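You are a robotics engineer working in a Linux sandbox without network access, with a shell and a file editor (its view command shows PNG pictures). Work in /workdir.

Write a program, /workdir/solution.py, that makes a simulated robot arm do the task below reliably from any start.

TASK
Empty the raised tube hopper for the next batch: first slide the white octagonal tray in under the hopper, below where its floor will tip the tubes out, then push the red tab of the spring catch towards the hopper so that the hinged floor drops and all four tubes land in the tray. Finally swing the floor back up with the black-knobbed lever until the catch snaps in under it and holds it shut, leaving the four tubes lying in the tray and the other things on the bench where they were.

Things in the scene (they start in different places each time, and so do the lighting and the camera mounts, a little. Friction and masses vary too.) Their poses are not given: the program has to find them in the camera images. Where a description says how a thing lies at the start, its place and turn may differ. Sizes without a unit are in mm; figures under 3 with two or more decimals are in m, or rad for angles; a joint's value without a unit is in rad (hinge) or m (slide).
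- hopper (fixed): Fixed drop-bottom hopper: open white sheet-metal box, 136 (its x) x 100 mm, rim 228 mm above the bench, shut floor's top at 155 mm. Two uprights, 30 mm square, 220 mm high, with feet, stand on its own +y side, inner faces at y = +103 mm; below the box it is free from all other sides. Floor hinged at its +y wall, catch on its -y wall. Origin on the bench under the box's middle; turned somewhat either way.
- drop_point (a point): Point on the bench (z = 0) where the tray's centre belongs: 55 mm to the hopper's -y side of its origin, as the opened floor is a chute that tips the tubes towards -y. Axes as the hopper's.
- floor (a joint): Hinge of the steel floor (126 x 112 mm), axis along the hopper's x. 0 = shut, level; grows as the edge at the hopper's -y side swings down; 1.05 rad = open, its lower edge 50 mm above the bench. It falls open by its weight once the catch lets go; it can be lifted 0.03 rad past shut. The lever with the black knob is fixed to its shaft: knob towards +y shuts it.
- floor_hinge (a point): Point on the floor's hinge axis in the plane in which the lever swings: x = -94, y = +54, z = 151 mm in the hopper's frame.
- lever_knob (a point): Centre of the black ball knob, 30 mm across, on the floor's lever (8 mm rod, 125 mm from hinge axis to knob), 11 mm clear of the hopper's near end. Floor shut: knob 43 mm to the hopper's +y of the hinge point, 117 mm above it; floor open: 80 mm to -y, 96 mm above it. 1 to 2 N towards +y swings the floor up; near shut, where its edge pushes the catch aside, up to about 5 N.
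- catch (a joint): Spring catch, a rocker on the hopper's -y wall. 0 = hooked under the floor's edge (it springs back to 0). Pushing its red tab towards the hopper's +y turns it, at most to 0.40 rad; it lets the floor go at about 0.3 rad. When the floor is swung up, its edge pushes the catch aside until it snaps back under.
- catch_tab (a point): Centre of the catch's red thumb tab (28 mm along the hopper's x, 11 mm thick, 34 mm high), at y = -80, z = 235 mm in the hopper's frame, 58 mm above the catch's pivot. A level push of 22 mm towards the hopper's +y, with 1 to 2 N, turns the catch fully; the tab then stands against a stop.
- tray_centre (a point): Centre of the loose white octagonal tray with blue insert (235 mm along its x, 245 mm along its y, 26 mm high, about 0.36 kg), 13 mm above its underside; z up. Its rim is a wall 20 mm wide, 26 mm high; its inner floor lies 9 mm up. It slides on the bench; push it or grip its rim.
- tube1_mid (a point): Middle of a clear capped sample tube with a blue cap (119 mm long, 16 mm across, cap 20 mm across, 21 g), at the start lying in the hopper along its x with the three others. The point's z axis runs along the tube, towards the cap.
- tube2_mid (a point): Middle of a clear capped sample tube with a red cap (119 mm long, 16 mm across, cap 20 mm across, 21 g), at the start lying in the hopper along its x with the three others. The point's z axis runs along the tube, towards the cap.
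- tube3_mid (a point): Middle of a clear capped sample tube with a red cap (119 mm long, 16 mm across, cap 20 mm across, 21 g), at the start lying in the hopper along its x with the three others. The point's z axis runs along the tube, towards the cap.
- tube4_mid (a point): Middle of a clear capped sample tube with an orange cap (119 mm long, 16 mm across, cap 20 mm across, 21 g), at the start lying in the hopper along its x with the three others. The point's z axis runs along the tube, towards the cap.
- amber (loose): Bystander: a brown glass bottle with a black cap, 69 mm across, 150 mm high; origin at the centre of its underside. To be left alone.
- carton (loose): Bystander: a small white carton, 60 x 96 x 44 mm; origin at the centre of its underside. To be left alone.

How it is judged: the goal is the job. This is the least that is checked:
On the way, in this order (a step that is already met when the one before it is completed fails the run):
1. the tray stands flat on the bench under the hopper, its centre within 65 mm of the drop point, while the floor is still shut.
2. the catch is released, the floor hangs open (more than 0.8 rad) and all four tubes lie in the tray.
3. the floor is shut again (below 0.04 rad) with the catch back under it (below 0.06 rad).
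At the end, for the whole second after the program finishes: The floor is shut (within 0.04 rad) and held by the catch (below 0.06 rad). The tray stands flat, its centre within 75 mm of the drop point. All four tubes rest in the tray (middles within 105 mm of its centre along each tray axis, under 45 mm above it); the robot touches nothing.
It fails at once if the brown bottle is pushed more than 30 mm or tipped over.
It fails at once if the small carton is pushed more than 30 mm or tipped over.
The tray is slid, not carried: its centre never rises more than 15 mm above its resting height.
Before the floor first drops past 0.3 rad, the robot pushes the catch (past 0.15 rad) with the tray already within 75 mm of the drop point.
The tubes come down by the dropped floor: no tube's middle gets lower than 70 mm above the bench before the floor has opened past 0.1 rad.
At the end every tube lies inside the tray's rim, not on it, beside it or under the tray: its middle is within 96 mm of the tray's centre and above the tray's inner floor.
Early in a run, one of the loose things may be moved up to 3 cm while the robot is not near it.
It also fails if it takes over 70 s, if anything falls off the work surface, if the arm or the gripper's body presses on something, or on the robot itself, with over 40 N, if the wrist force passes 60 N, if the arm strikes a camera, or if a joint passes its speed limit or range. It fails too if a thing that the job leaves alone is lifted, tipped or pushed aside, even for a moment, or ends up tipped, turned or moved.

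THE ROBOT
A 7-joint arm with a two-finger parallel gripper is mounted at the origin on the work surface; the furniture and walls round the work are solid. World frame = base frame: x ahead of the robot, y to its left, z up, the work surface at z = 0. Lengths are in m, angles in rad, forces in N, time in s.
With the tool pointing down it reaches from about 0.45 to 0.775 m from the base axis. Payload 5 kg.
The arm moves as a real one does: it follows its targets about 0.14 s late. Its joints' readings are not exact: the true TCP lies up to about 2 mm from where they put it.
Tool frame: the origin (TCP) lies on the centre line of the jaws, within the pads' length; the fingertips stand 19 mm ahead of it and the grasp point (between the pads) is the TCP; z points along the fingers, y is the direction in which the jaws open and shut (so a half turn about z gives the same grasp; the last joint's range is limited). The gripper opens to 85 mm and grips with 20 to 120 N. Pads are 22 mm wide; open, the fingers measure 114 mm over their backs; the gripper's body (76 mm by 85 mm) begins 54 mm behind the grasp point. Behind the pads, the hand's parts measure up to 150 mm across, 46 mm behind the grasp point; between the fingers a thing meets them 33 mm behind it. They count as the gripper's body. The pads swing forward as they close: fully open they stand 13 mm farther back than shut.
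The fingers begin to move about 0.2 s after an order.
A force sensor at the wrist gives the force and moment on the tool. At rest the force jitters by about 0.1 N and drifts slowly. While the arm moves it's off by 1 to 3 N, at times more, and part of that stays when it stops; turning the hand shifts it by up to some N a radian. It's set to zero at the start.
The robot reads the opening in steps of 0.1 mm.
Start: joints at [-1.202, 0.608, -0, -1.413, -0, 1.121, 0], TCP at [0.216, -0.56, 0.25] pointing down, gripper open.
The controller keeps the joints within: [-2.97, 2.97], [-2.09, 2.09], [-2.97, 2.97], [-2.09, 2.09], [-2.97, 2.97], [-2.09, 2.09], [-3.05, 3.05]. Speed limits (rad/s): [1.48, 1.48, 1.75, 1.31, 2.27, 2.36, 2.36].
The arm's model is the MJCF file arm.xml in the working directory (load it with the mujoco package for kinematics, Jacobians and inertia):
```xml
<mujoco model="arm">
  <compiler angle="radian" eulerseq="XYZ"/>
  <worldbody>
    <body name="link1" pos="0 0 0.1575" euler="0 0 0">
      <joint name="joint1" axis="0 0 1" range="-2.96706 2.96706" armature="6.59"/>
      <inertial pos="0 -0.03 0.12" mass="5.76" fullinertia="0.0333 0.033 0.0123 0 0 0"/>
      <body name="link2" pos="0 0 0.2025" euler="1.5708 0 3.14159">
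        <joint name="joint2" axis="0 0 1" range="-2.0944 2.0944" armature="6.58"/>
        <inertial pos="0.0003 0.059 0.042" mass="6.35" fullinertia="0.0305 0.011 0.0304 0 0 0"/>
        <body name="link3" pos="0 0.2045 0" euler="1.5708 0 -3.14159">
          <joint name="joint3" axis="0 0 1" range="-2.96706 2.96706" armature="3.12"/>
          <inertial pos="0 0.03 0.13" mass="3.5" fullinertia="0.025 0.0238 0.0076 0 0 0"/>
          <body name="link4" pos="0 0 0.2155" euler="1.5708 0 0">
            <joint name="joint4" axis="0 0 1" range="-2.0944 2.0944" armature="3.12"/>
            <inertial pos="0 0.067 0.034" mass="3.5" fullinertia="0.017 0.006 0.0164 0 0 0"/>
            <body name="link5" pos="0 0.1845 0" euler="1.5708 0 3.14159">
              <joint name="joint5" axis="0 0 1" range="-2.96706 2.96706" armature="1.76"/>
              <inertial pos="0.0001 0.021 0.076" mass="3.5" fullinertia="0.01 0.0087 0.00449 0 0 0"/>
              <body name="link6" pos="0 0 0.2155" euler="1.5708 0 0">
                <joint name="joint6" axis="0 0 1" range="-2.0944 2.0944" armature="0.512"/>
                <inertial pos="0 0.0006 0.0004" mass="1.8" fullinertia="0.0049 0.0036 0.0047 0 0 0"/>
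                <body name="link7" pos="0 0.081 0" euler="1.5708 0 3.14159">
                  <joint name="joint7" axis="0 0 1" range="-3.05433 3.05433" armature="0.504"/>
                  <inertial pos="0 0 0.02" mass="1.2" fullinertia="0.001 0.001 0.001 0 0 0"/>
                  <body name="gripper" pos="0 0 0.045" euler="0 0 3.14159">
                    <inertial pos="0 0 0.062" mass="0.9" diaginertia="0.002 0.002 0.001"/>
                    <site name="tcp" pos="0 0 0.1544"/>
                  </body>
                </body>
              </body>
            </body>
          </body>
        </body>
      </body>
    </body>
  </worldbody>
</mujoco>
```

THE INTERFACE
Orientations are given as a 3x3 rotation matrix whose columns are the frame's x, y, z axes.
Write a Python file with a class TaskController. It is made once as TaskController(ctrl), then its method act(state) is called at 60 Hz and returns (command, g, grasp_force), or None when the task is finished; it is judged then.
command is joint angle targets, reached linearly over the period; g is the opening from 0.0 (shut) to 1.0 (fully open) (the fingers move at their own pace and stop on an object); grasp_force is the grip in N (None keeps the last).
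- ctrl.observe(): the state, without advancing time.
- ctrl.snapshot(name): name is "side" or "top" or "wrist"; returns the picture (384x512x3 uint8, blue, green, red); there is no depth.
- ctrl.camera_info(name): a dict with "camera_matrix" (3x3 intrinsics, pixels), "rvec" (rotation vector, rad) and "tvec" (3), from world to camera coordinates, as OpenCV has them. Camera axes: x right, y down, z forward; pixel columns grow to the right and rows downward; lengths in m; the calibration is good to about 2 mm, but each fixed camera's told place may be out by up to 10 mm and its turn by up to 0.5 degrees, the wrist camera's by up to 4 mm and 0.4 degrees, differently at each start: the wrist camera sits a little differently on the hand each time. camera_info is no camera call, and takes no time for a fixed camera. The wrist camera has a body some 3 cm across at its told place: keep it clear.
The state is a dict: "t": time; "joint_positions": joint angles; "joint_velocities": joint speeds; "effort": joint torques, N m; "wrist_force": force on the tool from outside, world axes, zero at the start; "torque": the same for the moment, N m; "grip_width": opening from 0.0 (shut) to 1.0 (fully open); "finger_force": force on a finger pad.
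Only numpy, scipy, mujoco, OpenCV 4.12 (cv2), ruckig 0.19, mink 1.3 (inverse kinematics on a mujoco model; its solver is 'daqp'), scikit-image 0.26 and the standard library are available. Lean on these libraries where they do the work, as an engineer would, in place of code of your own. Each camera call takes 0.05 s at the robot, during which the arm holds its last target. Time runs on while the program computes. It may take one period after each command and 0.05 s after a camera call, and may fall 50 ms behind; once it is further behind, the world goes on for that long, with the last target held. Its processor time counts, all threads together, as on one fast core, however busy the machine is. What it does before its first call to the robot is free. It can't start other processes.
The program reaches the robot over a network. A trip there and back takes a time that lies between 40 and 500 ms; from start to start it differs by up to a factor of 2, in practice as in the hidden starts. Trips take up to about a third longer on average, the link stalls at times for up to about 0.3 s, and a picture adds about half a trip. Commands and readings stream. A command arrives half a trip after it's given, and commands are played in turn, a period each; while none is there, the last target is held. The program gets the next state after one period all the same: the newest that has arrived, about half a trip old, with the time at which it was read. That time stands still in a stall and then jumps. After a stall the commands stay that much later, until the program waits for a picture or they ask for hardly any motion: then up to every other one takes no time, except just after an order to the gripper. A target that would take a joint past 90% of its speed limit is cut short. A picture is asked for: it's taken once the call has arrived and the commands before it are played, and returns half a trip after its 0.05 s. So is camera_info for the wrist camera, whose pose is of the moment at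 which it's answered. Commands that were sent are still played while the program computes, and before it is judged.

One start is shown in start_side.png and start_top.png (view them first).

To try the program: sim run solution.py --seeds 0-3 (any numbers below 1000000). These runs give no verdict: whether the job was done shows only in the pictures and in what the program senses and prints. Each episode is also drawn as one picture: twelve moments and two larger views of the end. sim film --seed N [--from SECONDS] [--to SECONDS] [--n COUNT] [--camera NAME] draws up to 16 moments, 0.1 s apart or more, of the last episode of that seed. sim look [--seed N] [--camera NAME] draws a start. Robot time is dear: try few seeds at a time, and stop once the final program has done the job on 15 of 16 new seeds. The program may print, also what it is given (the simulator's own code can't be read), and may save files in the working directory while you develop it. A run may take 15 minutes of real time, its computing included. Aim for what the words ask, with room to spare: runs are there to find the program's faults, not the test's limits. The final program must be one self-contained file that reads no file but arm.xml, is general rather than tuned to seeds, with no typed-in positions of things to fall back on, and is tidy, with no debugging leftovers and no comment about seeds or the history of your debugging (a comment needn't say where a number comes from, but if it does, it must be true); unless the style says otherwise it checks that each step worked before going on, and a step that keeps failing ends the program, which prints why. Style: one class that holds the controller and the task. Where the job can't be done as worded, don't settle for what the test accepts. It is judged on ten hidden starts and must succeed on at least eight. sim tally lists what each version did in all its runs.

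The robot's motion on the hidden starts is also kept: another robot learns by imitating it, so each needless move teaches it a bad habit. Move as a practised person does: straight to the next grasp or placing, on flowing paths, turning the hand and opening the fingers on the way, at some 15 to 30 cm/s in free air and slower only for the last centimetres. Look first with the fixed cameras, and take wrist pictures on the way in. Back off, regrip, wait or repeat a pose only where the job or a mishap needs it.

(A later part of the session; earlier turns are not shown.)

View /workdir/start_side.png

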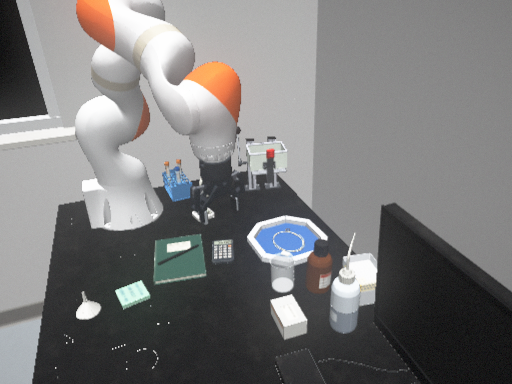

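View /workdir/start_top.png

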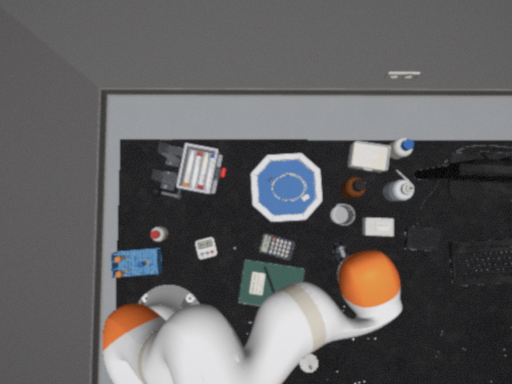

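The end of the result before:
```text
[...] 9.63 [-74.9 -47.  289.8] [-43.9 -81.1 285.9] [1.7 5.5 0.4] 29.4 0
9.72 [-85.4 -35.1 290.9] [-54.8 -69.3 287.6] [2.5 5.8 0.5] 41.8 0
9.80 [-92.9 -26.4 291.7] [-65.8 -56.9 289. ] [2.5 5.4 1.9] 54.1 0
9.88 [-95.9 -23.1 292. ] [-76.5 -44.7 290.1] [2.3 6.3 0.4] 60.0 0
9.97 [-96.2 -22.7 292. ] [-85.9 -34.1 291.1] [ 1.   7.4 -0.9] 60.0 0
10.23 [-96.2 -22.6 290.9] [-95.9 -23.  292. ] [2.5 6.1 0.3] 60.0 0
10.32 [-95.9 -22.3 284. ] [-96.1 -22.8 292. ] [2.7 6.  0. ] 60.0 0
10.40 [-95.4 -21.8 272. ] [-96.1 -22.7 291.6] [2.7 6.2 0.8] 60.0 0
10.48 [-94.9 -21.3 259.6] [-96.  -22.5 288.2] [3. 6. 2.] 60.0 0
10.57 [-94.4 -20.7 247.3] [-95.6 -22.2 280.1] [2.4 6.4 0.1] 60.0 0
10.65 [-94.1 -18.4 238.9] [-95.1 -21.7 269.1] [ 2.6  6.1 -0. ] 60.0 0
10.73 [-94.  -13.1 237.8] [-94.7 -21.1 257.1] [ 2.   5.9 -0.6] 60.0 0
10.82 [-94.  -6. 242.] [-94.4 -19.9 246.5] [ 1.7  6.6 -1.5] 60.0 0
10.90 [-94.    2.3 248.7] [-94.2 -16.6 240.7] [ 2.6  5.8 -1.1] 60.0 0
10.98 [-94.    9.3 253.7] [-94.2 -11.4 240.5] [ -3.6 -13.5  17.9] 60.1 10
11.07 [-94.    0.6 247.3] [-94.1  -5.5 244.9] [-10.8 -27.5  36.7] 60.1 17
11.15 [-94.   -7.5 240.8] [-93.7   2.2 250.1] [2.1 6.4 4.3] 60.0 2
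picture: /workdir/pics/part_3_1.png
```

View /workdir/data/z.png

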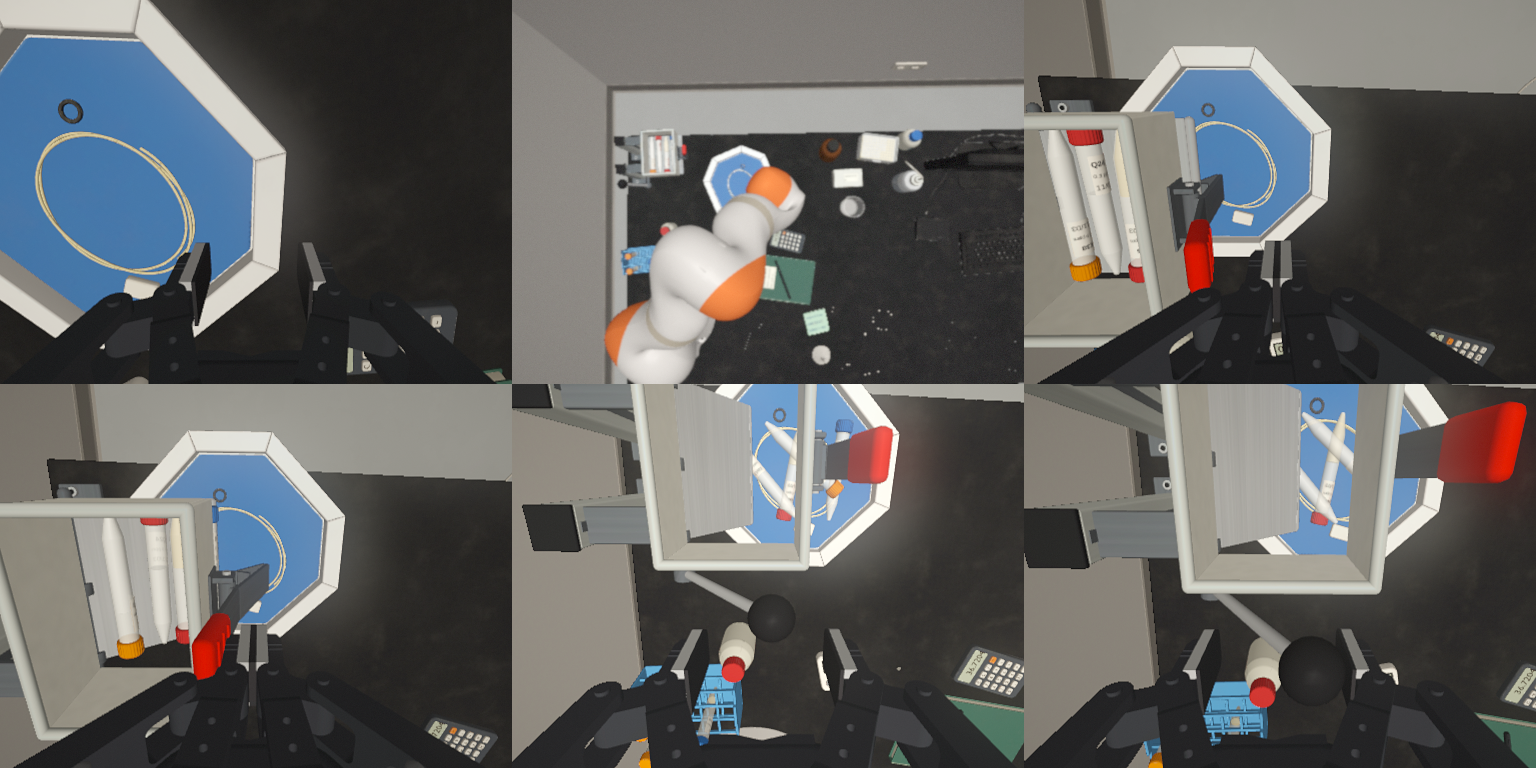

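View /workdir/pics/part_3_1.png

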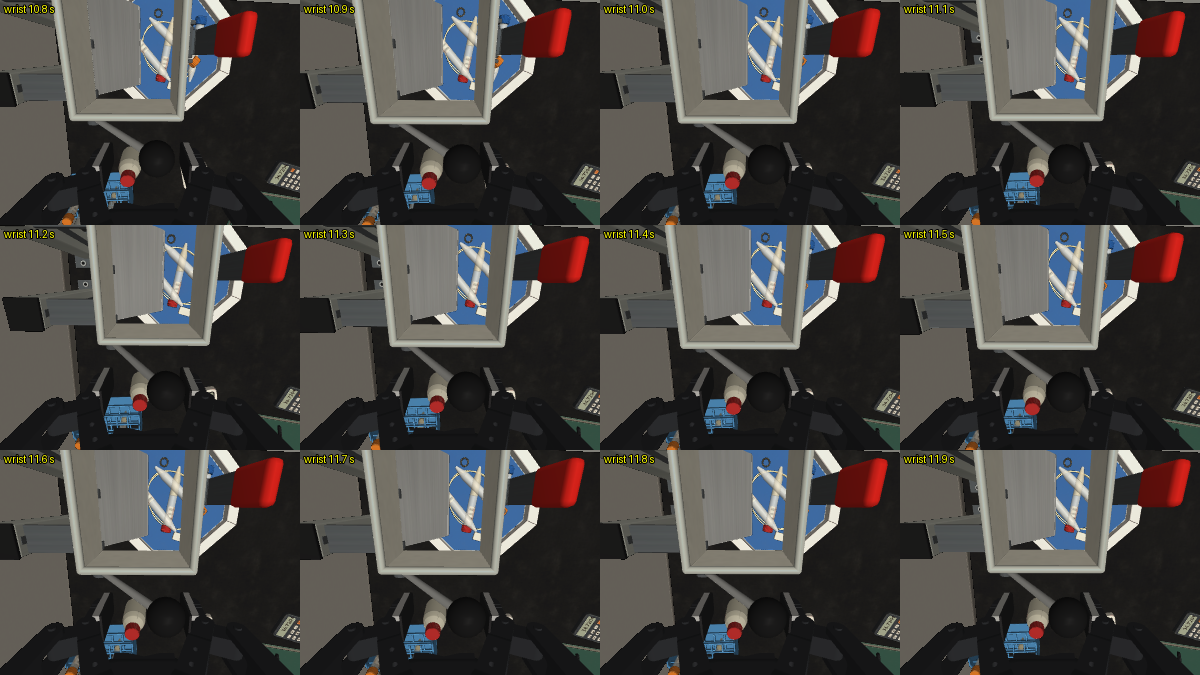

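```bash
cd /workdir; python - <<'E'
s=open('solution.py').read()
def rep(a,b,new):
    global s
    i=s.index(a);j=s.index(b,i);s=s[:i]+new+s[j:]
rep('The hand points straight','"""\nimport','''A hand pose is (x, y, z, yaw, tilt): with no tilt the hand points straight down, and the tilt swings
the fingers in the plane of the jaws. Things on the bench have poses (x, y, yaw). The job is a
generator that yields one command per control period.
''')
s=s.replace('np.arctan2(rot[1, 0], rot[0, 0])]','np.arctan2(rot[1, 0], rot[0, 0]), 0.0]')
rep('    def run(self):','    # ------------------------------------------------------------------ planning','''    def run(self):
        top = self.look("top")
        self.hopper = self.find_hopper(top)
        tray = yield from self.place_tray(top)
        yield from self.drop_floor(tray)
        yield from self.shut_floor()
        print("Done: the tubes are in the tray and the floor is latched.")

    def place_tray(self, top):
        """Slides the tray under the hopper and returns its pose. The hand ends in front of the tab."""
        tray = self.find_tray(top)
        things = self.find_obstacles(top, tray)
        grip = self.choose_grip(tray, things)
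        over = self.raised(grip, TRAVEL_HEIGHT)
        over[:2] -= 0.03 * self.unit(over[:2] - self.pose[:2])
        way_in, self.opening, hopper_corrected = [(over, FAST)], RIM_OPENING, False
        for _ in range(TRIES):
            # The tray or the bottle may have been moved since the first picture, so look again from close by.
            yield from self.travel(way_in + [(self.raised(grip, HOVER_HEIGHT), FAST)])
            view = self.look("wrist")
            old = tray
            tray = self.find_tray(view, tray)
            print("tray", old.round(3), tray.round(3))
            things["tall"] = np.r_[things["tall"], self.find_bottle(view)]
            grip = self.choose_grip(tray, things, grip)
            legs = [(self.raised(grip, 0.06), SLIDE), (grip, 2 * SLOW)]
            if abs(self.wrap(grip[3] - self.pose[3])) > 0.3:
                legs.insert(0, (self.raised(grip, HOVER_HEIGHT), SLIDE))
            blocked = yield from self.move(legs, blend=0.3, limit=10)
            if not blocked:
                self.opening = 0.0
                yield self.command()
                if not hopper_corrected:
                    # While the fingers shut: the top camera misplaces the hopper as much as it does the tray.
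                    error = self.tray_shift(self.look("top"), tray)
                    if error is not None:
                        self.hopper[:2] -= error
                        hopper_corrected = True
                yield from self.until(lambda: self.state["finger_force"] > GRIP_FORCE / 2, 1.5)
            if blocked or not self.holds_rim():
                print("Missed the tray's rim.")
                self.opening = RIM_OPENING
                way_in = [(self.raised(self.pose, HOVER_HEIGHT), 2 * SLOW)]
                continue

            yield from self.move([(pose, SLIDE) for pose in self.slide_path(tray, grip)], limit=25, sliding=True)
            swing = self.wrap(self.pose[3] - grip[3])
            tray = np.r_[self.to_world([*self.pose[:2], swing], [*(tray[:2] - grip[:2]), 0.0])[:2], tray[2] + swing]
            self.opening = 0.8 * RIM_OPENING
            if not (yield from self.until(lambda: self.gap() > RIM_WIDTH + 0.001, 1.5)):
                raise StepFailed("the fingers do not let go of the tray")
            yield from self.travel([(self.raised(self.pose, 0.07), FAST, 0.0), (self.raised(self.pose, 0.24), FAST),
                                    (self.at_hopper([-0.008, -0.125, 0.25]), FAST)], blend=0.4)
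            view = self.look("wrist", shut=True)
            self.hopper, hopper_corrected = self.refine_hopper(view), True
            slip = self.tray_shift(view, tray)
            tray = self.find_tray(view, tray) if slip is None else tray + np.r_[slip, 0.0]
            off = np.linalg.norm(tray[:2] - self.to_world(self.hopper, DROP_POINT)[:2])
            print(f"The tray is {off * 1000:.0f} mm from the drop point.")
            if off < 0.03:
                return tray
            grip = self.choose_grip(tray, things)
            way_in = [(self.raised(grip, 0.26), SLIDE, RIM_OPENING)]
        raise StepFailed("the tray could not be brought under the hopper")

    def drop_floor(self, tray):
        """Pushes the tab with the back of a finger. The hand ends above the knob, open."""
        touch, height = TAB[1] - TAB_HALF[1] - FINGER_BACK, TAB[2] + 0.008
        way_in = []
        for attempt in range(TRIES):
            pushed = self.at_hopper([0.0, touch + TAB_PUSH + 0.002 * attempt, height])
            yield from self.move(way_in + [(self.at_hopper([0.0, touch - 0.004, height]), 0.1), (pushed, SLOW)],
                                 blend=0.25, limit=10)
            self.look("wrist")
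            clear = self.at_hopper([-0.025, touch, 0.288])
            yield from self.travel([(self.at_hopper([0.0, touch, height + 0.012]), 0.12),
                                    (clear, 0.2, KNOB_GAP / STROKE), (self.round_knob(FLOOR_OPEN, 0.012, 0.05), 0.2)],
                                   blend=0.35)
            view = self.look("wrist")
            if self.floor_is_open(view):
                self.hopper, m = self.fit_rim(view, self.hopper, 0.005, 2.0)
                print("rim", self.hopper.round(4), round(m, 2))
                return
            print("The floor has not dropped.")
            self.opening = 0.0
            way_in = [(self.at_hopper([0.0, touch - 0.025, 0.295]), 0.15), (self.at_hopper([0.0, touch - 0.02, height]), 0.1)]
        raise StepFailed("the catch does not let the floor go")

    def shut_floor(self):
        """Swings the lever up with the inner face of a pad, then lets it go to see that the catch holds."""
        way_in = []
        for attempt in range(TRIES):
            legs = way_in + [(self.round_knob(FLOOR_OPEN, 0.012), 0.15), (self.round_knob(FLOOR_OPEN), 0.07)]
            legs += [(self.round_knob(angle), 0.13) for angle in np.linspace(0.95, 0.2, 8)]
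            legs += [(self.round_knob(angle), 0.75 * SLOW) for angle in (0.1, FLOOR_LIFT - 0.012 * attempt)]
            yield from self.move(legs, blend=0.25, limit=15)
            self.look("wrist")
            back = self.pose - np.r_[self.turn(self.hopper[2]) @ [0.0, 0.008, 0.0], 0.0, 0.0]
            yield from self.travel([(back, 0.08), (self.raised(back, 0.31), 0.18),
                                    (self.at_hopper([HINGE[0], 0.07, 0.33]), 0.18)], blend=0.3)
            if not self.floor_is_open(self.look("wrist")):
                return
            print("The catch has not caught the floor.")
            way_in = [(self.round_knob(FLOOR_OPEN, 0.012, 0.06), 0.2)]
        raise StepFailed("the floor does not stay shut")

''')
s=s.replace('return np.array([pose[0], pose[1], z, pose[3]])','return np.r_[pose[:2], z, pose[3:]]')
s=s.replace('def at_hopper(self, point):','def at_hopper(self, point, tilt=0.0):').replace('point), self.hopper[2]]','point), self.hopper[2], tilt]')
rep('    def round_knob','    def slide_path','''    def round_knob(self, floor_angle, gap=0.0, above=0.0):
        """Hand pose with the jaws round the knob, the pushing pad `gap` short of it, drawn back by `above`.

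        The pads grip too well to slide on the knob, so the hand tilts with the lever to keep the pad
        facing the knob's travel, and lets the ball roll towards the fingertips.
        """
        lean, tilt = LEVER_SHUT - floor_angle, max(floor_angle, 0.0) / 2
        knob = HINGE + LEVER * np.array([0.0, np.sin(lean), np.cos(lean)])
        offset = [0.0, KNOB_GAP / 2 - KNOB_RADIUS - gap, 0.004 - 0.009 * floor_angle ** 2 + above]
        return self.at_hopper(knob + Rotation.from_euler("x", tilt).apply(offset), tilt)

''')
s=s.replace('arm), grip[3] + s * swing]','arm), grip[3] + s * swing, 0.0]').replace('GRIP_HEIGHT]), yaw]','GRIP_HEIGHT]), yaw, 0.0]')
s=s.replace('wanted = self.turn(pose[3]) @ np.diag([1.0, -1.0, -1.0])','wanted = Rotation.from_euler("ZX", [pose[3], np.pi + pose[4]]).as_matrix()')
s=s.replace('self.opening, 30.0','self.opening, GRIP_FORCE').replace('STROKE = 0.085\n','STROKE, GRIP_FORCE = 0.085, 22.0\n')
s=s.replace('''    def until(''','''    def holds_rim(self):
        return abs(self.gap() - RIM_WIDTH) < 0.004

    def until(''')
s=s.replace('''    def move(self, legs, blend=0.55, limit=20.0):''','''    def travel(self, legs, blend=0.55):
        """A move through free air."""
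        if (yield from self.move(legs, blend, limit=20)):
            raise StepFailed("the hand ran into something")

    def move(self, legs, blend=0.5, limit=20, sliding=False):''')
s=s.replace('''the hand stops where it met the load and True is returned.
''','''the hand stops where it met the load and True is returned. While `sliding`,
        the hand gives way upwards, so that it presses the tray only lightly on the bench.
''')
s=s.replace('step = np.r_[pose[:3] - poses[-1][:3], self.wrap(pose[3] - poses[-1][3])]','step = np.r_[pose[:3] - poses[-1][:3], self.wrap(pose[3:] - poses[-1][3:])]').replace('abs(step[3]) / TURN_RATE','np.linalg.norm(step[3:]) / TURN_RATE')
rep('        rest = np.array(self.state','            while orders','''        rest = np.array(self.state["wrist_force"])
        if sliding:
            rest[2] = 0.0
        for i, pose in enumerate(path):
            load = self.state["wrist_force"] - rest
            if np.linalg.norm(load) > limit:
                yield from self.fall_back(path[:i + 1])
                return True
            if sliding:
                path[i:, 2] += 5e-5 * max(load[2] - 4.0, 0.0) * DT
''')
s=s.replace('limit=25, sliding','limit=35, sliding')
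s=s.replace('LEVER_SHUT, FLOOR_OPEN = np.arctan2(0.043, 0.117), 1.05','LEVER_SHUT = np.arctan2(0.043, 0.117)\nFLOOR_OPEN, FLOOR_LIFT = 1.05, -0.018  # lifted between level and its stop')
s=s.replace('TRAY_GOAL = np.array([0.0, -0.060, 0.0])  # 5 mm short of the drop point: room for the wrist at the tab','DROP_POINT = np.array([0.0, -0.055, 0.0])\nTRAY_GOAL = DROP_POINT - [0.0, 0.005, 0.0]  # leaves the wrist a little more room beside the tab')
s=s.replace('''    def top_camera_error(self, top, tray):
        """What to add to places seen by the top camera, from its view of the tray at a known pose."""''','''    def tray_shift(self, view, tray):
        """How far from this pose the view shows the tray, most of which may be hidden; None if not found."""''')
s=s.replace('self.sample(top, cv2.GaussianBlur(self.blue(top)','self.sample(view, cv2.GaussianBlur(self.blue(view)')
s=s.replace('return -shifts[best, :2] if np.sum(match[best] > 0.4) >= 2 else np.zeros(2)','return shifts[best, :2] if np.sum(match[best] > 0.4) >= 2 else None')
s=s.replace('''    def rim_match(''','''    def find_bottle(self, view):
        """Bench places that the brown bottle hides."""
        return self.on_plane(view, np.argwhere(self.brown(view))[::20, ::-1], 0.0)

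    def floor_is_open(self, view):
        """Whether the blue tray shows through the bottom of the box."""
        bottom = np.array(list(itertools.product(np.linspace(-0.05, 0.05, 15), np.linspace(-0.042, 0.0, 10), [FLOOR_TOP])))
        share = self.sample(view, self.blue(view), self.to_world(self.hopper, bottom)).mean()
        print("blue share", round(share, 2))
        return share > 0.08

    def rim_match(''')
rep('    @staticmethod\n    def pixels','    @staticmethod\n    def blue','')
s=s.replace('def fit_rim(self, view, grey, start, width):\n','def fit_rim(self, view, start, width, blur):\n        grey = cv2.GaussianBlur(view["bgr"].min(2), (0, 0), blur)\n')
s=s.replace('self.fit_rim(top, grey, starts[np.argmax(self.rim_match(top, grey, starts, 0.006))], 0.006)','self.fit_rim(top, starts[np.argmax(self.rim_match(top, grey, starts, 0.006))], 0.006, 0.3)')
s=s.replace('        grey = cv2.GaussianBlur(view["bgr"].min(2), (0, 0), 2.0)\n        by_tab','        by_tab').replace('self.fit_rim(view, grey, by_tab, 0.005)','self.fit_rim(view, by_tab, 0.005, 2.0)')
open('solution.py','w').write(s)
E
cat solution.py dev/hook.py > dev/dbg.py; sim run dev/dbg.py --seeds 1; python dev/show.py 356535 4 | awk '$1>3.3&&$1<4.4||$1>8'
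```

View /workdir/data/z.png

```text
seed 1: ran (20.19 s, 0.22 s of it while the program computed)
  peaks (forces smoothed over 0.04 s; joint_speed as a share of its limit): {'wrist_N': 16.5, 'joint_speed': 0.42}
  printed:
    tray [ 0.45  -0.207  2.011] [ 0.457 -0.215  0.415]
    topmatch [0.64 0.74 0.61 0.01 0.   0.   0.01 0.44] [-0.006  0.004  0.   ]
    hopper [0.544  0.0253 0.0453] [0.5409 0.0247 0.0599] [0.5412 0.0196 0.0599] 0.48
    topmatch [0.46 0.   0.   0.26 0.88 1.   0.88 1.  ] [-0.002  0.004  0.   ]
    The tray is 5 mm from the drop point.
    blue share 0.0
    The floor has not dropped.
    blue share 0.0
    The floor has not dropped.
    blue share 0.0
    The floor has not dropped.
    Stopped: the catch does not let the floor go
    log 356535
seed 1 drawn, picture: /workdir/pics/film_9_1.png
1 run
3.31 [-146.8 -334.5   32.1] [-146.8 -334.5   43.6] [ 2.2  4.5 -0.6] 46.0 0
3.38 [-146.8 -334.5   32. ] [-146.8 -334.5   38.8] [ 2.2  3.9 -0.8] 46.0 0
3.62 [-146.8 -334.5   32. ] [-146.9 -334.5   32.2] [ 2.9  4.1 -0.4] 46.0 0
3.69 [-146.8 -334.5   32. ] [-146.8 -334.5   32.1] [ 2.8  4.  -0.4] 43.6 0
3.76 [-146.8 -334.5   32. ] [-146.8 -334.5   32. ] [ 2.7  4.  -0.6] 34.1 0
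3.83 [-146.8 -334.5   32. ] [-146.8 -334.6   32. ] [2.2 1.9 1. ] 24.1 1
3.89 [-146.8 -334.5   32. ] [-146.7 -334.7   32.1] [2.2 4.  3.7] 19.4 23
3.96 [-146.4 -334.1   32. ] [-146.7 -334.7   32.1] [2.5 4.2 5.1] 19.4 23
4.03 [-145.  -332.6   32. ] [-146.7 -334.6   32.1] [2.3 3.9 4.8] 19.4 23
4.09 [-141.9 -329.2   32. ] [-146.6 -334.6   32.1] [1.8 3.4 4.5] 19.4 23
4.16 [-136.8 -323.8   32. ] [-146.4 -334.3   32.1] [1.3 1.9 4.2] 19.4 23
4.22 [-130.2 -316.7   32. ] [-145.3 -333.1   32.1] [0.8 1.  3.7] 19.4 23
4.29 [-122.7 -308.6   32. ] [-142.8 -330.5   32.2] [0.6 1.4 4.5] 19.4 23
4.36 [-115.  -300.3   32. ] [-138.6 -326.    32.1] [1.3 1.  5.1] 19.4 23
8.01 [ -0.  -96.3 243. ] [  -2.1 -108.2  245.3] [2.2 6.9 0.2] 0.0 0
8.07 [  0.  -93.6 243. ] [  -1.  -104.1  244. ] [1.4 5.6 2. ] -0.0 1
8.14 [ -0.  -90.9 243. ] [  -0.4 -100.9  243.4] [2.3 5.  2. ] -0.0 1
8.21 [  0.  -88.3 243. ] [ -0.1 -97.9 243.2] [2.2 5.4 0.9] -0.0 1
8.28 [ -0.  -85.6 243. ] [ -0.  -95.2 243.1] [1.7 5.  1.3] -0.0 1
8.34 [  0. -83. 243.] [  0.  -92.4 243.1] [2.6 4.7 0.8] -0.0 0
8.41 [ -0.  -80.7 243. ] [  0.  -89.8 243.1] [2.7 5.1 1.4] -0.0 1
8.47 [ -0.  -79.7 243. ] [  0.  -87.1 243.1] [2.6 4.7 1.3] -0.0 1
8.54 [ -0.  -79.5 243. ] [  0.1 -84.5 243.1] [2.2 5.6 1. ] -0.0 1
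8.79 [  0.  -79.6 243. ] [  0.1 -79.9 243.1] [2.7 4.5 0.9] -0.0 1
8.86 [  0.  -80.4 243.5] [  0.1 -79.7 243.1] [2.5 4.  1.5] -0.0 1
8.93 [ -0.  -83.2 245.2] [  0.1 -79.7 243.1] [2.4 4.1 1.5] -0.0 1
8.99 [ -0.1 -88.3 248.4] [  0.  -79.8 243.1] [ 2.4  4.5 -0.2] -0.0 1
9.06 [ -1.3 -93.9 253.3] [ -0.  -80.5 243.5] [ 2.7  4.9 -1.9] -0.0 1
9.12 [ -4.8 -97.7 260.3] [ -0.1 -82.7 244.8] [ 2.   5.7 -1.5] -0.0 1
9.19 [-11.  -99.2 269.3] [ -0.2 -86.6 247.4] [ 3.1  5.4 -1.2] -0.0 1
9.26 [-18.9 -98.6 278.4] [ -1.3 -91.2 251.5] [ 3.7  5.4 -1.6] -0.0 0
9.32 [-27.2 -95.9 284.7] [ -4.  -95.2 257.6] [ 3.4  4.7 -1.6] -0.0 0
9.39 [-35.8 -90.8 287.2] [ -9.  -97.6 265.4] [ 2.8  5.1 -1.4] -0.0 0
9.46 [-44.5 -84.3 287.5] [-15.6 -97.9 273.7] [ 2.6  7.1 -0.1] 0.0 0
9.53 [-53.3 -77.5 287.4] [-23.3 -96.1 280.4] [2.  6.6 1. ] 7.1 0
9.59 [-62.1 -70.7 287.2] [-31.7 -92.3 284.4] [2.4 6.7 2.2] 16.9 0
9.66 [-70.8 -63.8 287. ] [-40.5 -86.9 286. ] [2.5 4.9 0.9] 26.9 0
9.72 [-79.5 -57.1 286.8] [-49.4 -80.7 286.4] [3.  4.4 0.4] 36.8 0
9.79 [-86.9 -51.3 286.6] [-58.2 -74.2 286.4] [2.5 3.9 2.2] 46.7 0
9.86 [-91.8 -47.6 286.5] [-67.  -67.4 286.2] [3.  4.2 0.9] 56.5 0
9.93 [-93.7 -46.1 286.4] [-75.6 -60.8 286.1] [ 1.7  4.4 -0.2] 60.0 0
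9.99 [-94.  -45.8 286.4] [-83.1 -54.9 286. ] [ 1.5  4.3 -0.9] 60.0 0
10.30 [-93.8 -46.  286.4] [-93.8 -46.1 286.4] [2.7 3.7 0. ] 60.0 0
10.37 [-91.7 -47.7 286.6] [-93.9 -45.9 286.4] [2.4 3.8 0.1] 60.0 0
10.43 [-86.2 -52.4 287.1] [-94.  -45.9 286.4] [2.5 3.9 0.4] 60.0 0
10.50 [-78.7 -58.6 287.8] [-93.6 -46.2 286.4] [ 2.2  4.1 -0.1] 60.0 0
10.57 [-71.1 -65.  288.5] [-91.9 -47.7 286.5] [ 1.2  4.4 -1.2] 58.6 0
10.63 [-63.4 -71.4 289.2] [-87.8 -51.2 286.8] [ 1.6  4.1 -1.1] 49.3 0
10.70 [-55.8 -77.8 289.9] [-81.8 -56.3 287.3] [1.6 4.1 0.8] 39.4 0
10.77 [-48.1 -84.2 290.6] [-74.9 -62.1 287.9] [ 1.2  5.3 -0.3] 29.4 0
10.83 [-40.5 -90.6 291.3] [-67.5 -68.3 288.6] [1.  6.3 0.7] 19.4 0
10.90 [-32.8 -97.  292. ] [-60.  -74.6 289.2] [2.3 5.4 1.2] 9.4 0
10.97 [ -25.2 -103.4  292.7] [-52.4 -81.  289.9] [2.4 5.5 1.9] 0.6 0
11.03 [ -17.5 -109.8  293.4] [-44.7 -87.4 290.6] [1.4 4.7 1.4] 0.0 0
11.10 [  -9.9 -116.2  294.1] [-37.1 -93.8 291.3] [1.8 5.3 0.8] 0.0 0
11.17 [  -3.5 -121.4  293.5] [ -29.4 -100.2  292. ] [2.2 5.5 0.3] 0.0 0
11.23 [  -0.5 -123.6  289.8] [ -21.8 -106.6  292.7] [2.3 6.7 0.7] 0.0 0
11.30 [  -0.  -123.4  283.6] [ -14.3 -112.9  293.3] [2.2 7.  0.9] 0.0 0
11.37 [   0.  -122.8  277. ] [  -7.7 -118.1  292.9] [4.1 6.5 2.2] 0.0 0
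11.43 [  -0.  -122.1  270.4] [  -3.4 -121.2  290.4] [2.7 5.6 0.4] 0.0 0
11.50 [   0.  -121.5  263.7] [  -1.3 -122.4  285.8] [2.7 6.  0.4] 0.0 0
11.57 [   0.  -120.9  257.1] [  -0.5 -122.5  279.9] [ 2.4  6.  -0.1] 0.0 0
11.63 [   0.  -120.1  250.6] [  -0.2 -122.3  273.6] [1.7 6.  0.2] 0.0 0
11.70 [  -0.  -118.1  245.4] [  -0.  -121.8  267.1] [ 1.9  6.2 -0.7] 0.0 0
11.77 [  -0.  -113.4  243.3] [   0.  -121.2  260.5] [2.6 6.3 0.5] 0.0 0
11.83 [   0.  -107.4  243. ] [   0.  -120.4  254.1] [2.4 5.6 0.7] 0.0 0
11.90 [  -0.  -102.7  243. ] [  -0.  -118.6  248.7] [2.2 5.8 0. ] 0.0 0
11.97 [ -0.  -99.6 243. ] [  -0.1 -114.9  245.4] [ 3.   4.6 -0.7] 0.0 0
12.03 [ -0.  -96.9 243. ] [  -0.1 -110.7  244.1] [ 3.2  5.7 -0.4] 0.0 0
12.10 [ -0.  -94.2 243. ] [   0.  -105.4  243.4] [ 3.2  7.2 -1.1] 0.0 0
12.17 [ -0.  -91.6 243. ] [   0.1 -101.7  243.2] [2.5 5.2 1.2] -0.0 1
12.23 [  0.  -88.9 243. ] [  0.1 -98.7 243.1] [2.1 5.4 1.9] -0.0 1
12.30 [ -0.  -86.2 243. ] [  0.1 -95.8 243.1] [2.8 4.8 2.2] -0.0 1
12.37 [ -0.  -83.6 243. ] [  0.  -93.1 243.1] [2.2 4.4 1.3] -0.0 1
12.43 [  0.  -80.9 243. ] [  0.1 -90.4 243.1] [2.3 4.1 2.1] -0.0 1
12.50 [ -0.  -78.7 243. ] [  0.1 -87.8 243.1] [2.1 4.2 3.1] -0.0 1
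12.57 [ -0.  -77.7 243. ] [  0.1 -85.1 243.1] [2.6 4.  3.3] -0.0 1
12.63 [ -0.  -77.5 243. ] [  0.1 -82.5 243.1] [2.4 4.1 3.8] -0.0 1
12.88 [ -0.  -77.6 243. ] [  0.1 -77.9 243.2] [2.7 2.2 4. ] -0.0 2
12.95 [ -0.  -78.4 243.5] [  0.1 -77.9 243.2] [2.5 1.9 4.2] -0.0 3
13.02 [ -0.  -81.3 245.1] [  0.1 -77.9 243.2] [2.7 1.5 3.8] -0.0 3
13.07 [ -0.  -86.6 248. ] [  0.1 -78.  243.2] [2.6 2.5 2.7] -0.0 2
13.15 [ -0.8 -92.6 252.3] [  0.  -78.6 243.5] [ 2.5  5.2 -1.4] -0.0 1
13.22 [ -3.8 -97.  258.7] [ -0.  -80.8 244.7] [ 3.1  5.1 -1.1] -0.0 1
13.28 [ -9.5 -99.  267.3] [ -0.2 -84.8 247. ] [ 3.4  6.2 -1.8] -0.0 1
13.35 [-17.1 -98.9 276.6] [ -0.9 -89.8 250.8] [ 4.   4.9 -2.1] -0.0 1
13.42 [-25.4 -96.7 283.7] [ -3.3 -94.3 256.3] [ 3.4  4.2 -2.3] -0.0 0
13.48 [-33.9 -92.1 287. ] [ -7.8 -97.1 263.6] [ 3.3  4.  -1. ] -0.0 0
13.55 [-42.6 -85.8 287.6] [-14.1 -98.  272. ] [2.9 6.5 1.1] -0.0 0
13.62 [-51.4 -79.  287.4] [-21.6 -96.7 279.2] [2.2 5.9 1.1] 7.1 0
13.68 [-60.2 -72.1 287.2] [-29.8 -93.3 283.8] [3.3 5.4 1. ] 16.9 0
13.75 [-68.9 -65.3 287. ] [-38.6 -88.2 285.8] [3.8 5.3 1.6] 26.9 0
13.82 [-77.6 -58.6 286.8] [-47.5 -82.1 286.4] [ 3.6  3.9 -0.5] 36.8 0
13.88 [-85.5 -52.4 286.6] [-56.3 -75.6 286.4] [3.3 3.7 1. ] 46.7 0
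13.95 [-91.  -48.2 286.5] [-65.1 -68.9 286.3] [1.6 5.5 0.4] 56.5 0
14.02 [-93.5 -46.2 286.4] [-73.8 -62.2 286.1] [ 2.3  3.5 -0.4] 60.0 0
14.08 [-94.  -45.8 286.4] [-81.6 -56.1 286. ] [2.7 3.8 0.1] 60.0 0
14.33 [-93.9 -45.9 286.4] [-93.4 -46.4 286.3] [1.9 3.6 0.2] 60.0 0
14.40 [-92.6 -47.  286.6] [-93.8 -46.1 286.4] [2.1 4.  0.2] 60.0 0
14.47 [-87.9 -51.  287. ] [-93.9 -45.9 286.4] [ 2.   4.2 -0.2] 60.0 0
14.53 [-80.6 -57.  287.6] [-93.8 -46.  286.4] [ 1.7  4.2 -0.3] 60.0 0
14.60 [-73.  -63.4 288.3] [-92.6 -47.1 286.5] [ 1.7  4.6 -0.8] 60.0 0
14.67 [-65.3 -69.8 289. ] [-89.1 -50.1 286.7] [ 1.7  4.2 -0.2] 53.0 0
14.73 [-57.7 -76.2 289.7] [-83.5 -54.9 287.2] [1.  4.5 0.2] 43.2 0
14.80 [-50.  -82.6 290.4] [-76.7 -60.6 287.8] [2.8 4.3 0.1] 33.1 0
14.87 [-42.4 -89.  291.1] [-69.4 -66.7 288.4] [1.9 4.1 1.1] 23.2 0
14.93 [-34.7 -95.4 291.8] [-61.9 -73.  289.1] [2.  4.5 0. ] 13.2 0
15.00 [ -27.1 -101.8  292.5] [-54.3 -79.4 289.8] [2.9 4.1 1.4] 3.2 0
15.07 [ -19.4 -108.2  293.2] [-46.6 -85.8 290.4] [2.5 5.1 1.2] 0.0 0
15.13 [ -11.8 -114.6  293.9] [-39.  -92.2 291.1] [2.1 4.9 0.3] 0.0 0
15.20 [  -4.9 -120.4  293.9] [-31.4 -98.6 291.8] [ 1.8  4.8 -1.2] 0.0 0
15.27 [  -0.9 -123.4  291.1] [ -23.7 -105.   292.5] [1.8 7.1 0.4] 0.0 0
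15.33 [  -0.  -123.6  285.3] [ -16.1 -111.4  293.2] [ 2.6  5.4 -0. ] 0.0 0
15.40 [   0.  -122.9  278.7] [  -9.2 -116.9  293.2] [3.9 5.9 1.6] 0.0 0
15.47 [  -0.  -122.3  272. ] [  -4.2 -120.6  291.3] [3.  5.7 1. ] 0.0 0
15.53 [  -0.  -121.7  265.4] [  -1.7 -122.2  287.1] [2.7 6.8 0.7] 0.0 0
15.59 [   0.  -121.   258.8] [  -0.7 -122.6  282.2] [2.  6.3 0.1] 0.0 0
15.67 [   0.  -120.4  252.1] [  -0.2 -122.3  275.2] [ 2.   6.6 -0.3] 0.0 0
15.73 [   0.  -118.9  246.5] [  -0.1 -121.9  268.7] [ 2.4  7.1 -0.7] 0.0 0
15.80 [  -0.  -114.9  243.5] [   0.  -121.3  262.2] [ 2.6  6.2 -0.7] 0.0 0
15.87 [  -0.  -108.9  243. ] [   0.  -120.6  255.6] [ 1.9  5.4 -0.1] 0.0 0
15.93 [  -0.  -103.7  243. ] [  -0.  -119.2  249.9] [ 2.4  5.6 -0.2] 0.0 0
16.00 [  -0.  -100.3  243. ] [  -0.1 -116.   246.1] [ 2.6  4.5 -0.6] 0.0 0
16.07 [ -0.  -97.6 243. ] [  -0.1 -111.3  244.2] [ 1.8  5.7 -1.3] 0.0 0
16.13 [ -0.  -94.9 243. ] [   0.  -106.5  243.5] [ 1.5  6.4 -0.7] 0.0 0
16.20 [  0.  -92.2 243. ] [   0.  -102.6  243.2] [1.6 5.2 1.8] -0.0 1
16.27 [ -0.  -89.6 243. ] [  0.1 -99.4 243.2] [2.4 5.6 1.4] -0.0 1
16.33 [ -0.  -86.9 243. ] [  0.1 -96.5 243.1] [2.6 4.7 1.9] -0.0 1
16.40 [ -0.  -84.2 243. ] [  0.1 -93.8 243.1] [2.4 4.6 1.6] -0.0 1
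16.47 [ -0.  -81.6 243. ] [  0.1 -91.1 243.1] [2.4 4.7 1. ] -0.0 1
16.53 [  0.  -78.9 243. ] [  0.1 -88.4 243.1] [2.1 4.3 2.1] -0.0 1
16.60 [  0.  -76.7 243. ] [  0.1 -85.8 243.1] [2.3 3.9 2.5] -0.0 1
16.67 [  0.  -75.7 243. ] [  0.1 -83.1 243.1] [2.3 3.4 3.2] -0.0 1
16.73 [  0.  -75.5 243. ] [  0.1 -80.5 243.1] [2.7 4.2 3.5] -0.0 1
16.98 [  0.  -75.6 243. ] [  0.1 -76.8 243.2] [ 2.4 -9.4  3.8] -0.0 8
17.05 [ -0.  -76.4 243.5] [  0.1 -76.7 243.2] [ 2.4 -9.9  3.8] -0.0 8
17.12 [  0.  -79.4 244.9] [  0.1 -76.7 243.2] [  2.5 -10.    3.6] -0.0 8
17.18 [ -0.  -84.7 247.6] [  0.1 -76.9 243.3] [ 2.3 -9.   1.9] -0.0 8
17.25 [ -0.5 -91.1 251.5] [  0.  -77.4 243.5] [ 3.9 -3.1 -7.2] -0.0 4
17.32 [ -2.9 -96.2 257.2] [ -0.1 -79.  244.6] [ 2.6  5.3 -2.4] -0.0 1
17.38 [ -8.  -98.8 265.2] [ -0.1 -83.  246.7] [ 2.3  5.2 -2.9] -0.0 1
17.45 [-15.3 -99.1 274.6] [ -0.6 -88.3 250.1] [ 3.2  5.3 -1.2] -0.0 1
17.52 [-23.5 -97.4 282.4] [ -2.5 -93.2 255. ] [ 4.3  4.8 -2.1] -0.0 0
17.58 [-32.  -93.3 286.5] [ -6.6 -96.6 261.9] [ 3.8  5.  -1.8] -0.0 0
17.65 [-40.7 -87.2 287.6] [-12.5 -97.9 270.2] [ 2.3  5.3 -0. ] -0.0 0
17.72 [-49.5 -80.5 287.4] [-19.8 -97.1 277.8] [3.8 7.5 1. ] 4.7 0
17.78 [-58.2 -73.7 287.2] [-27.9 -94.2 283. ] [2.8 6.4 1.5] 14.5 0
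17.85 [-67.  -66.8 287. ] [-36.6 -89.4 285.5] [3.5 6.1 1.4] 24.5 0
17.92 [-75.7 -60.  286.8] [-45.5 -83.5 286.3] [3.4 6.1 0.6] 34.4 0
17.98 [-83.9 -53.7 286.7] [-54.4 -77.1 286.4] [2.3 5.2 0.3] 44.3 0
18.05 [-90.  -48.9 286.5] [-63.2 -70.4 286.3] [3.2 5.6 0.7] 54.1 0
18.12 [-93.1 -46.5 286.4] [-71.9 -63.7 286.1] [3.2 4.4 0.9] 59.9 0
18.18 [-94.  -45.8 286.4] [-80.  -57.4 286. ] [2.1 4.5 0.7] 60.0 0
18.25 [-94.  -45.8 286.4] [-86.5 -52.3 286. ] [1.9 4.  0.6] 60.0 0
```

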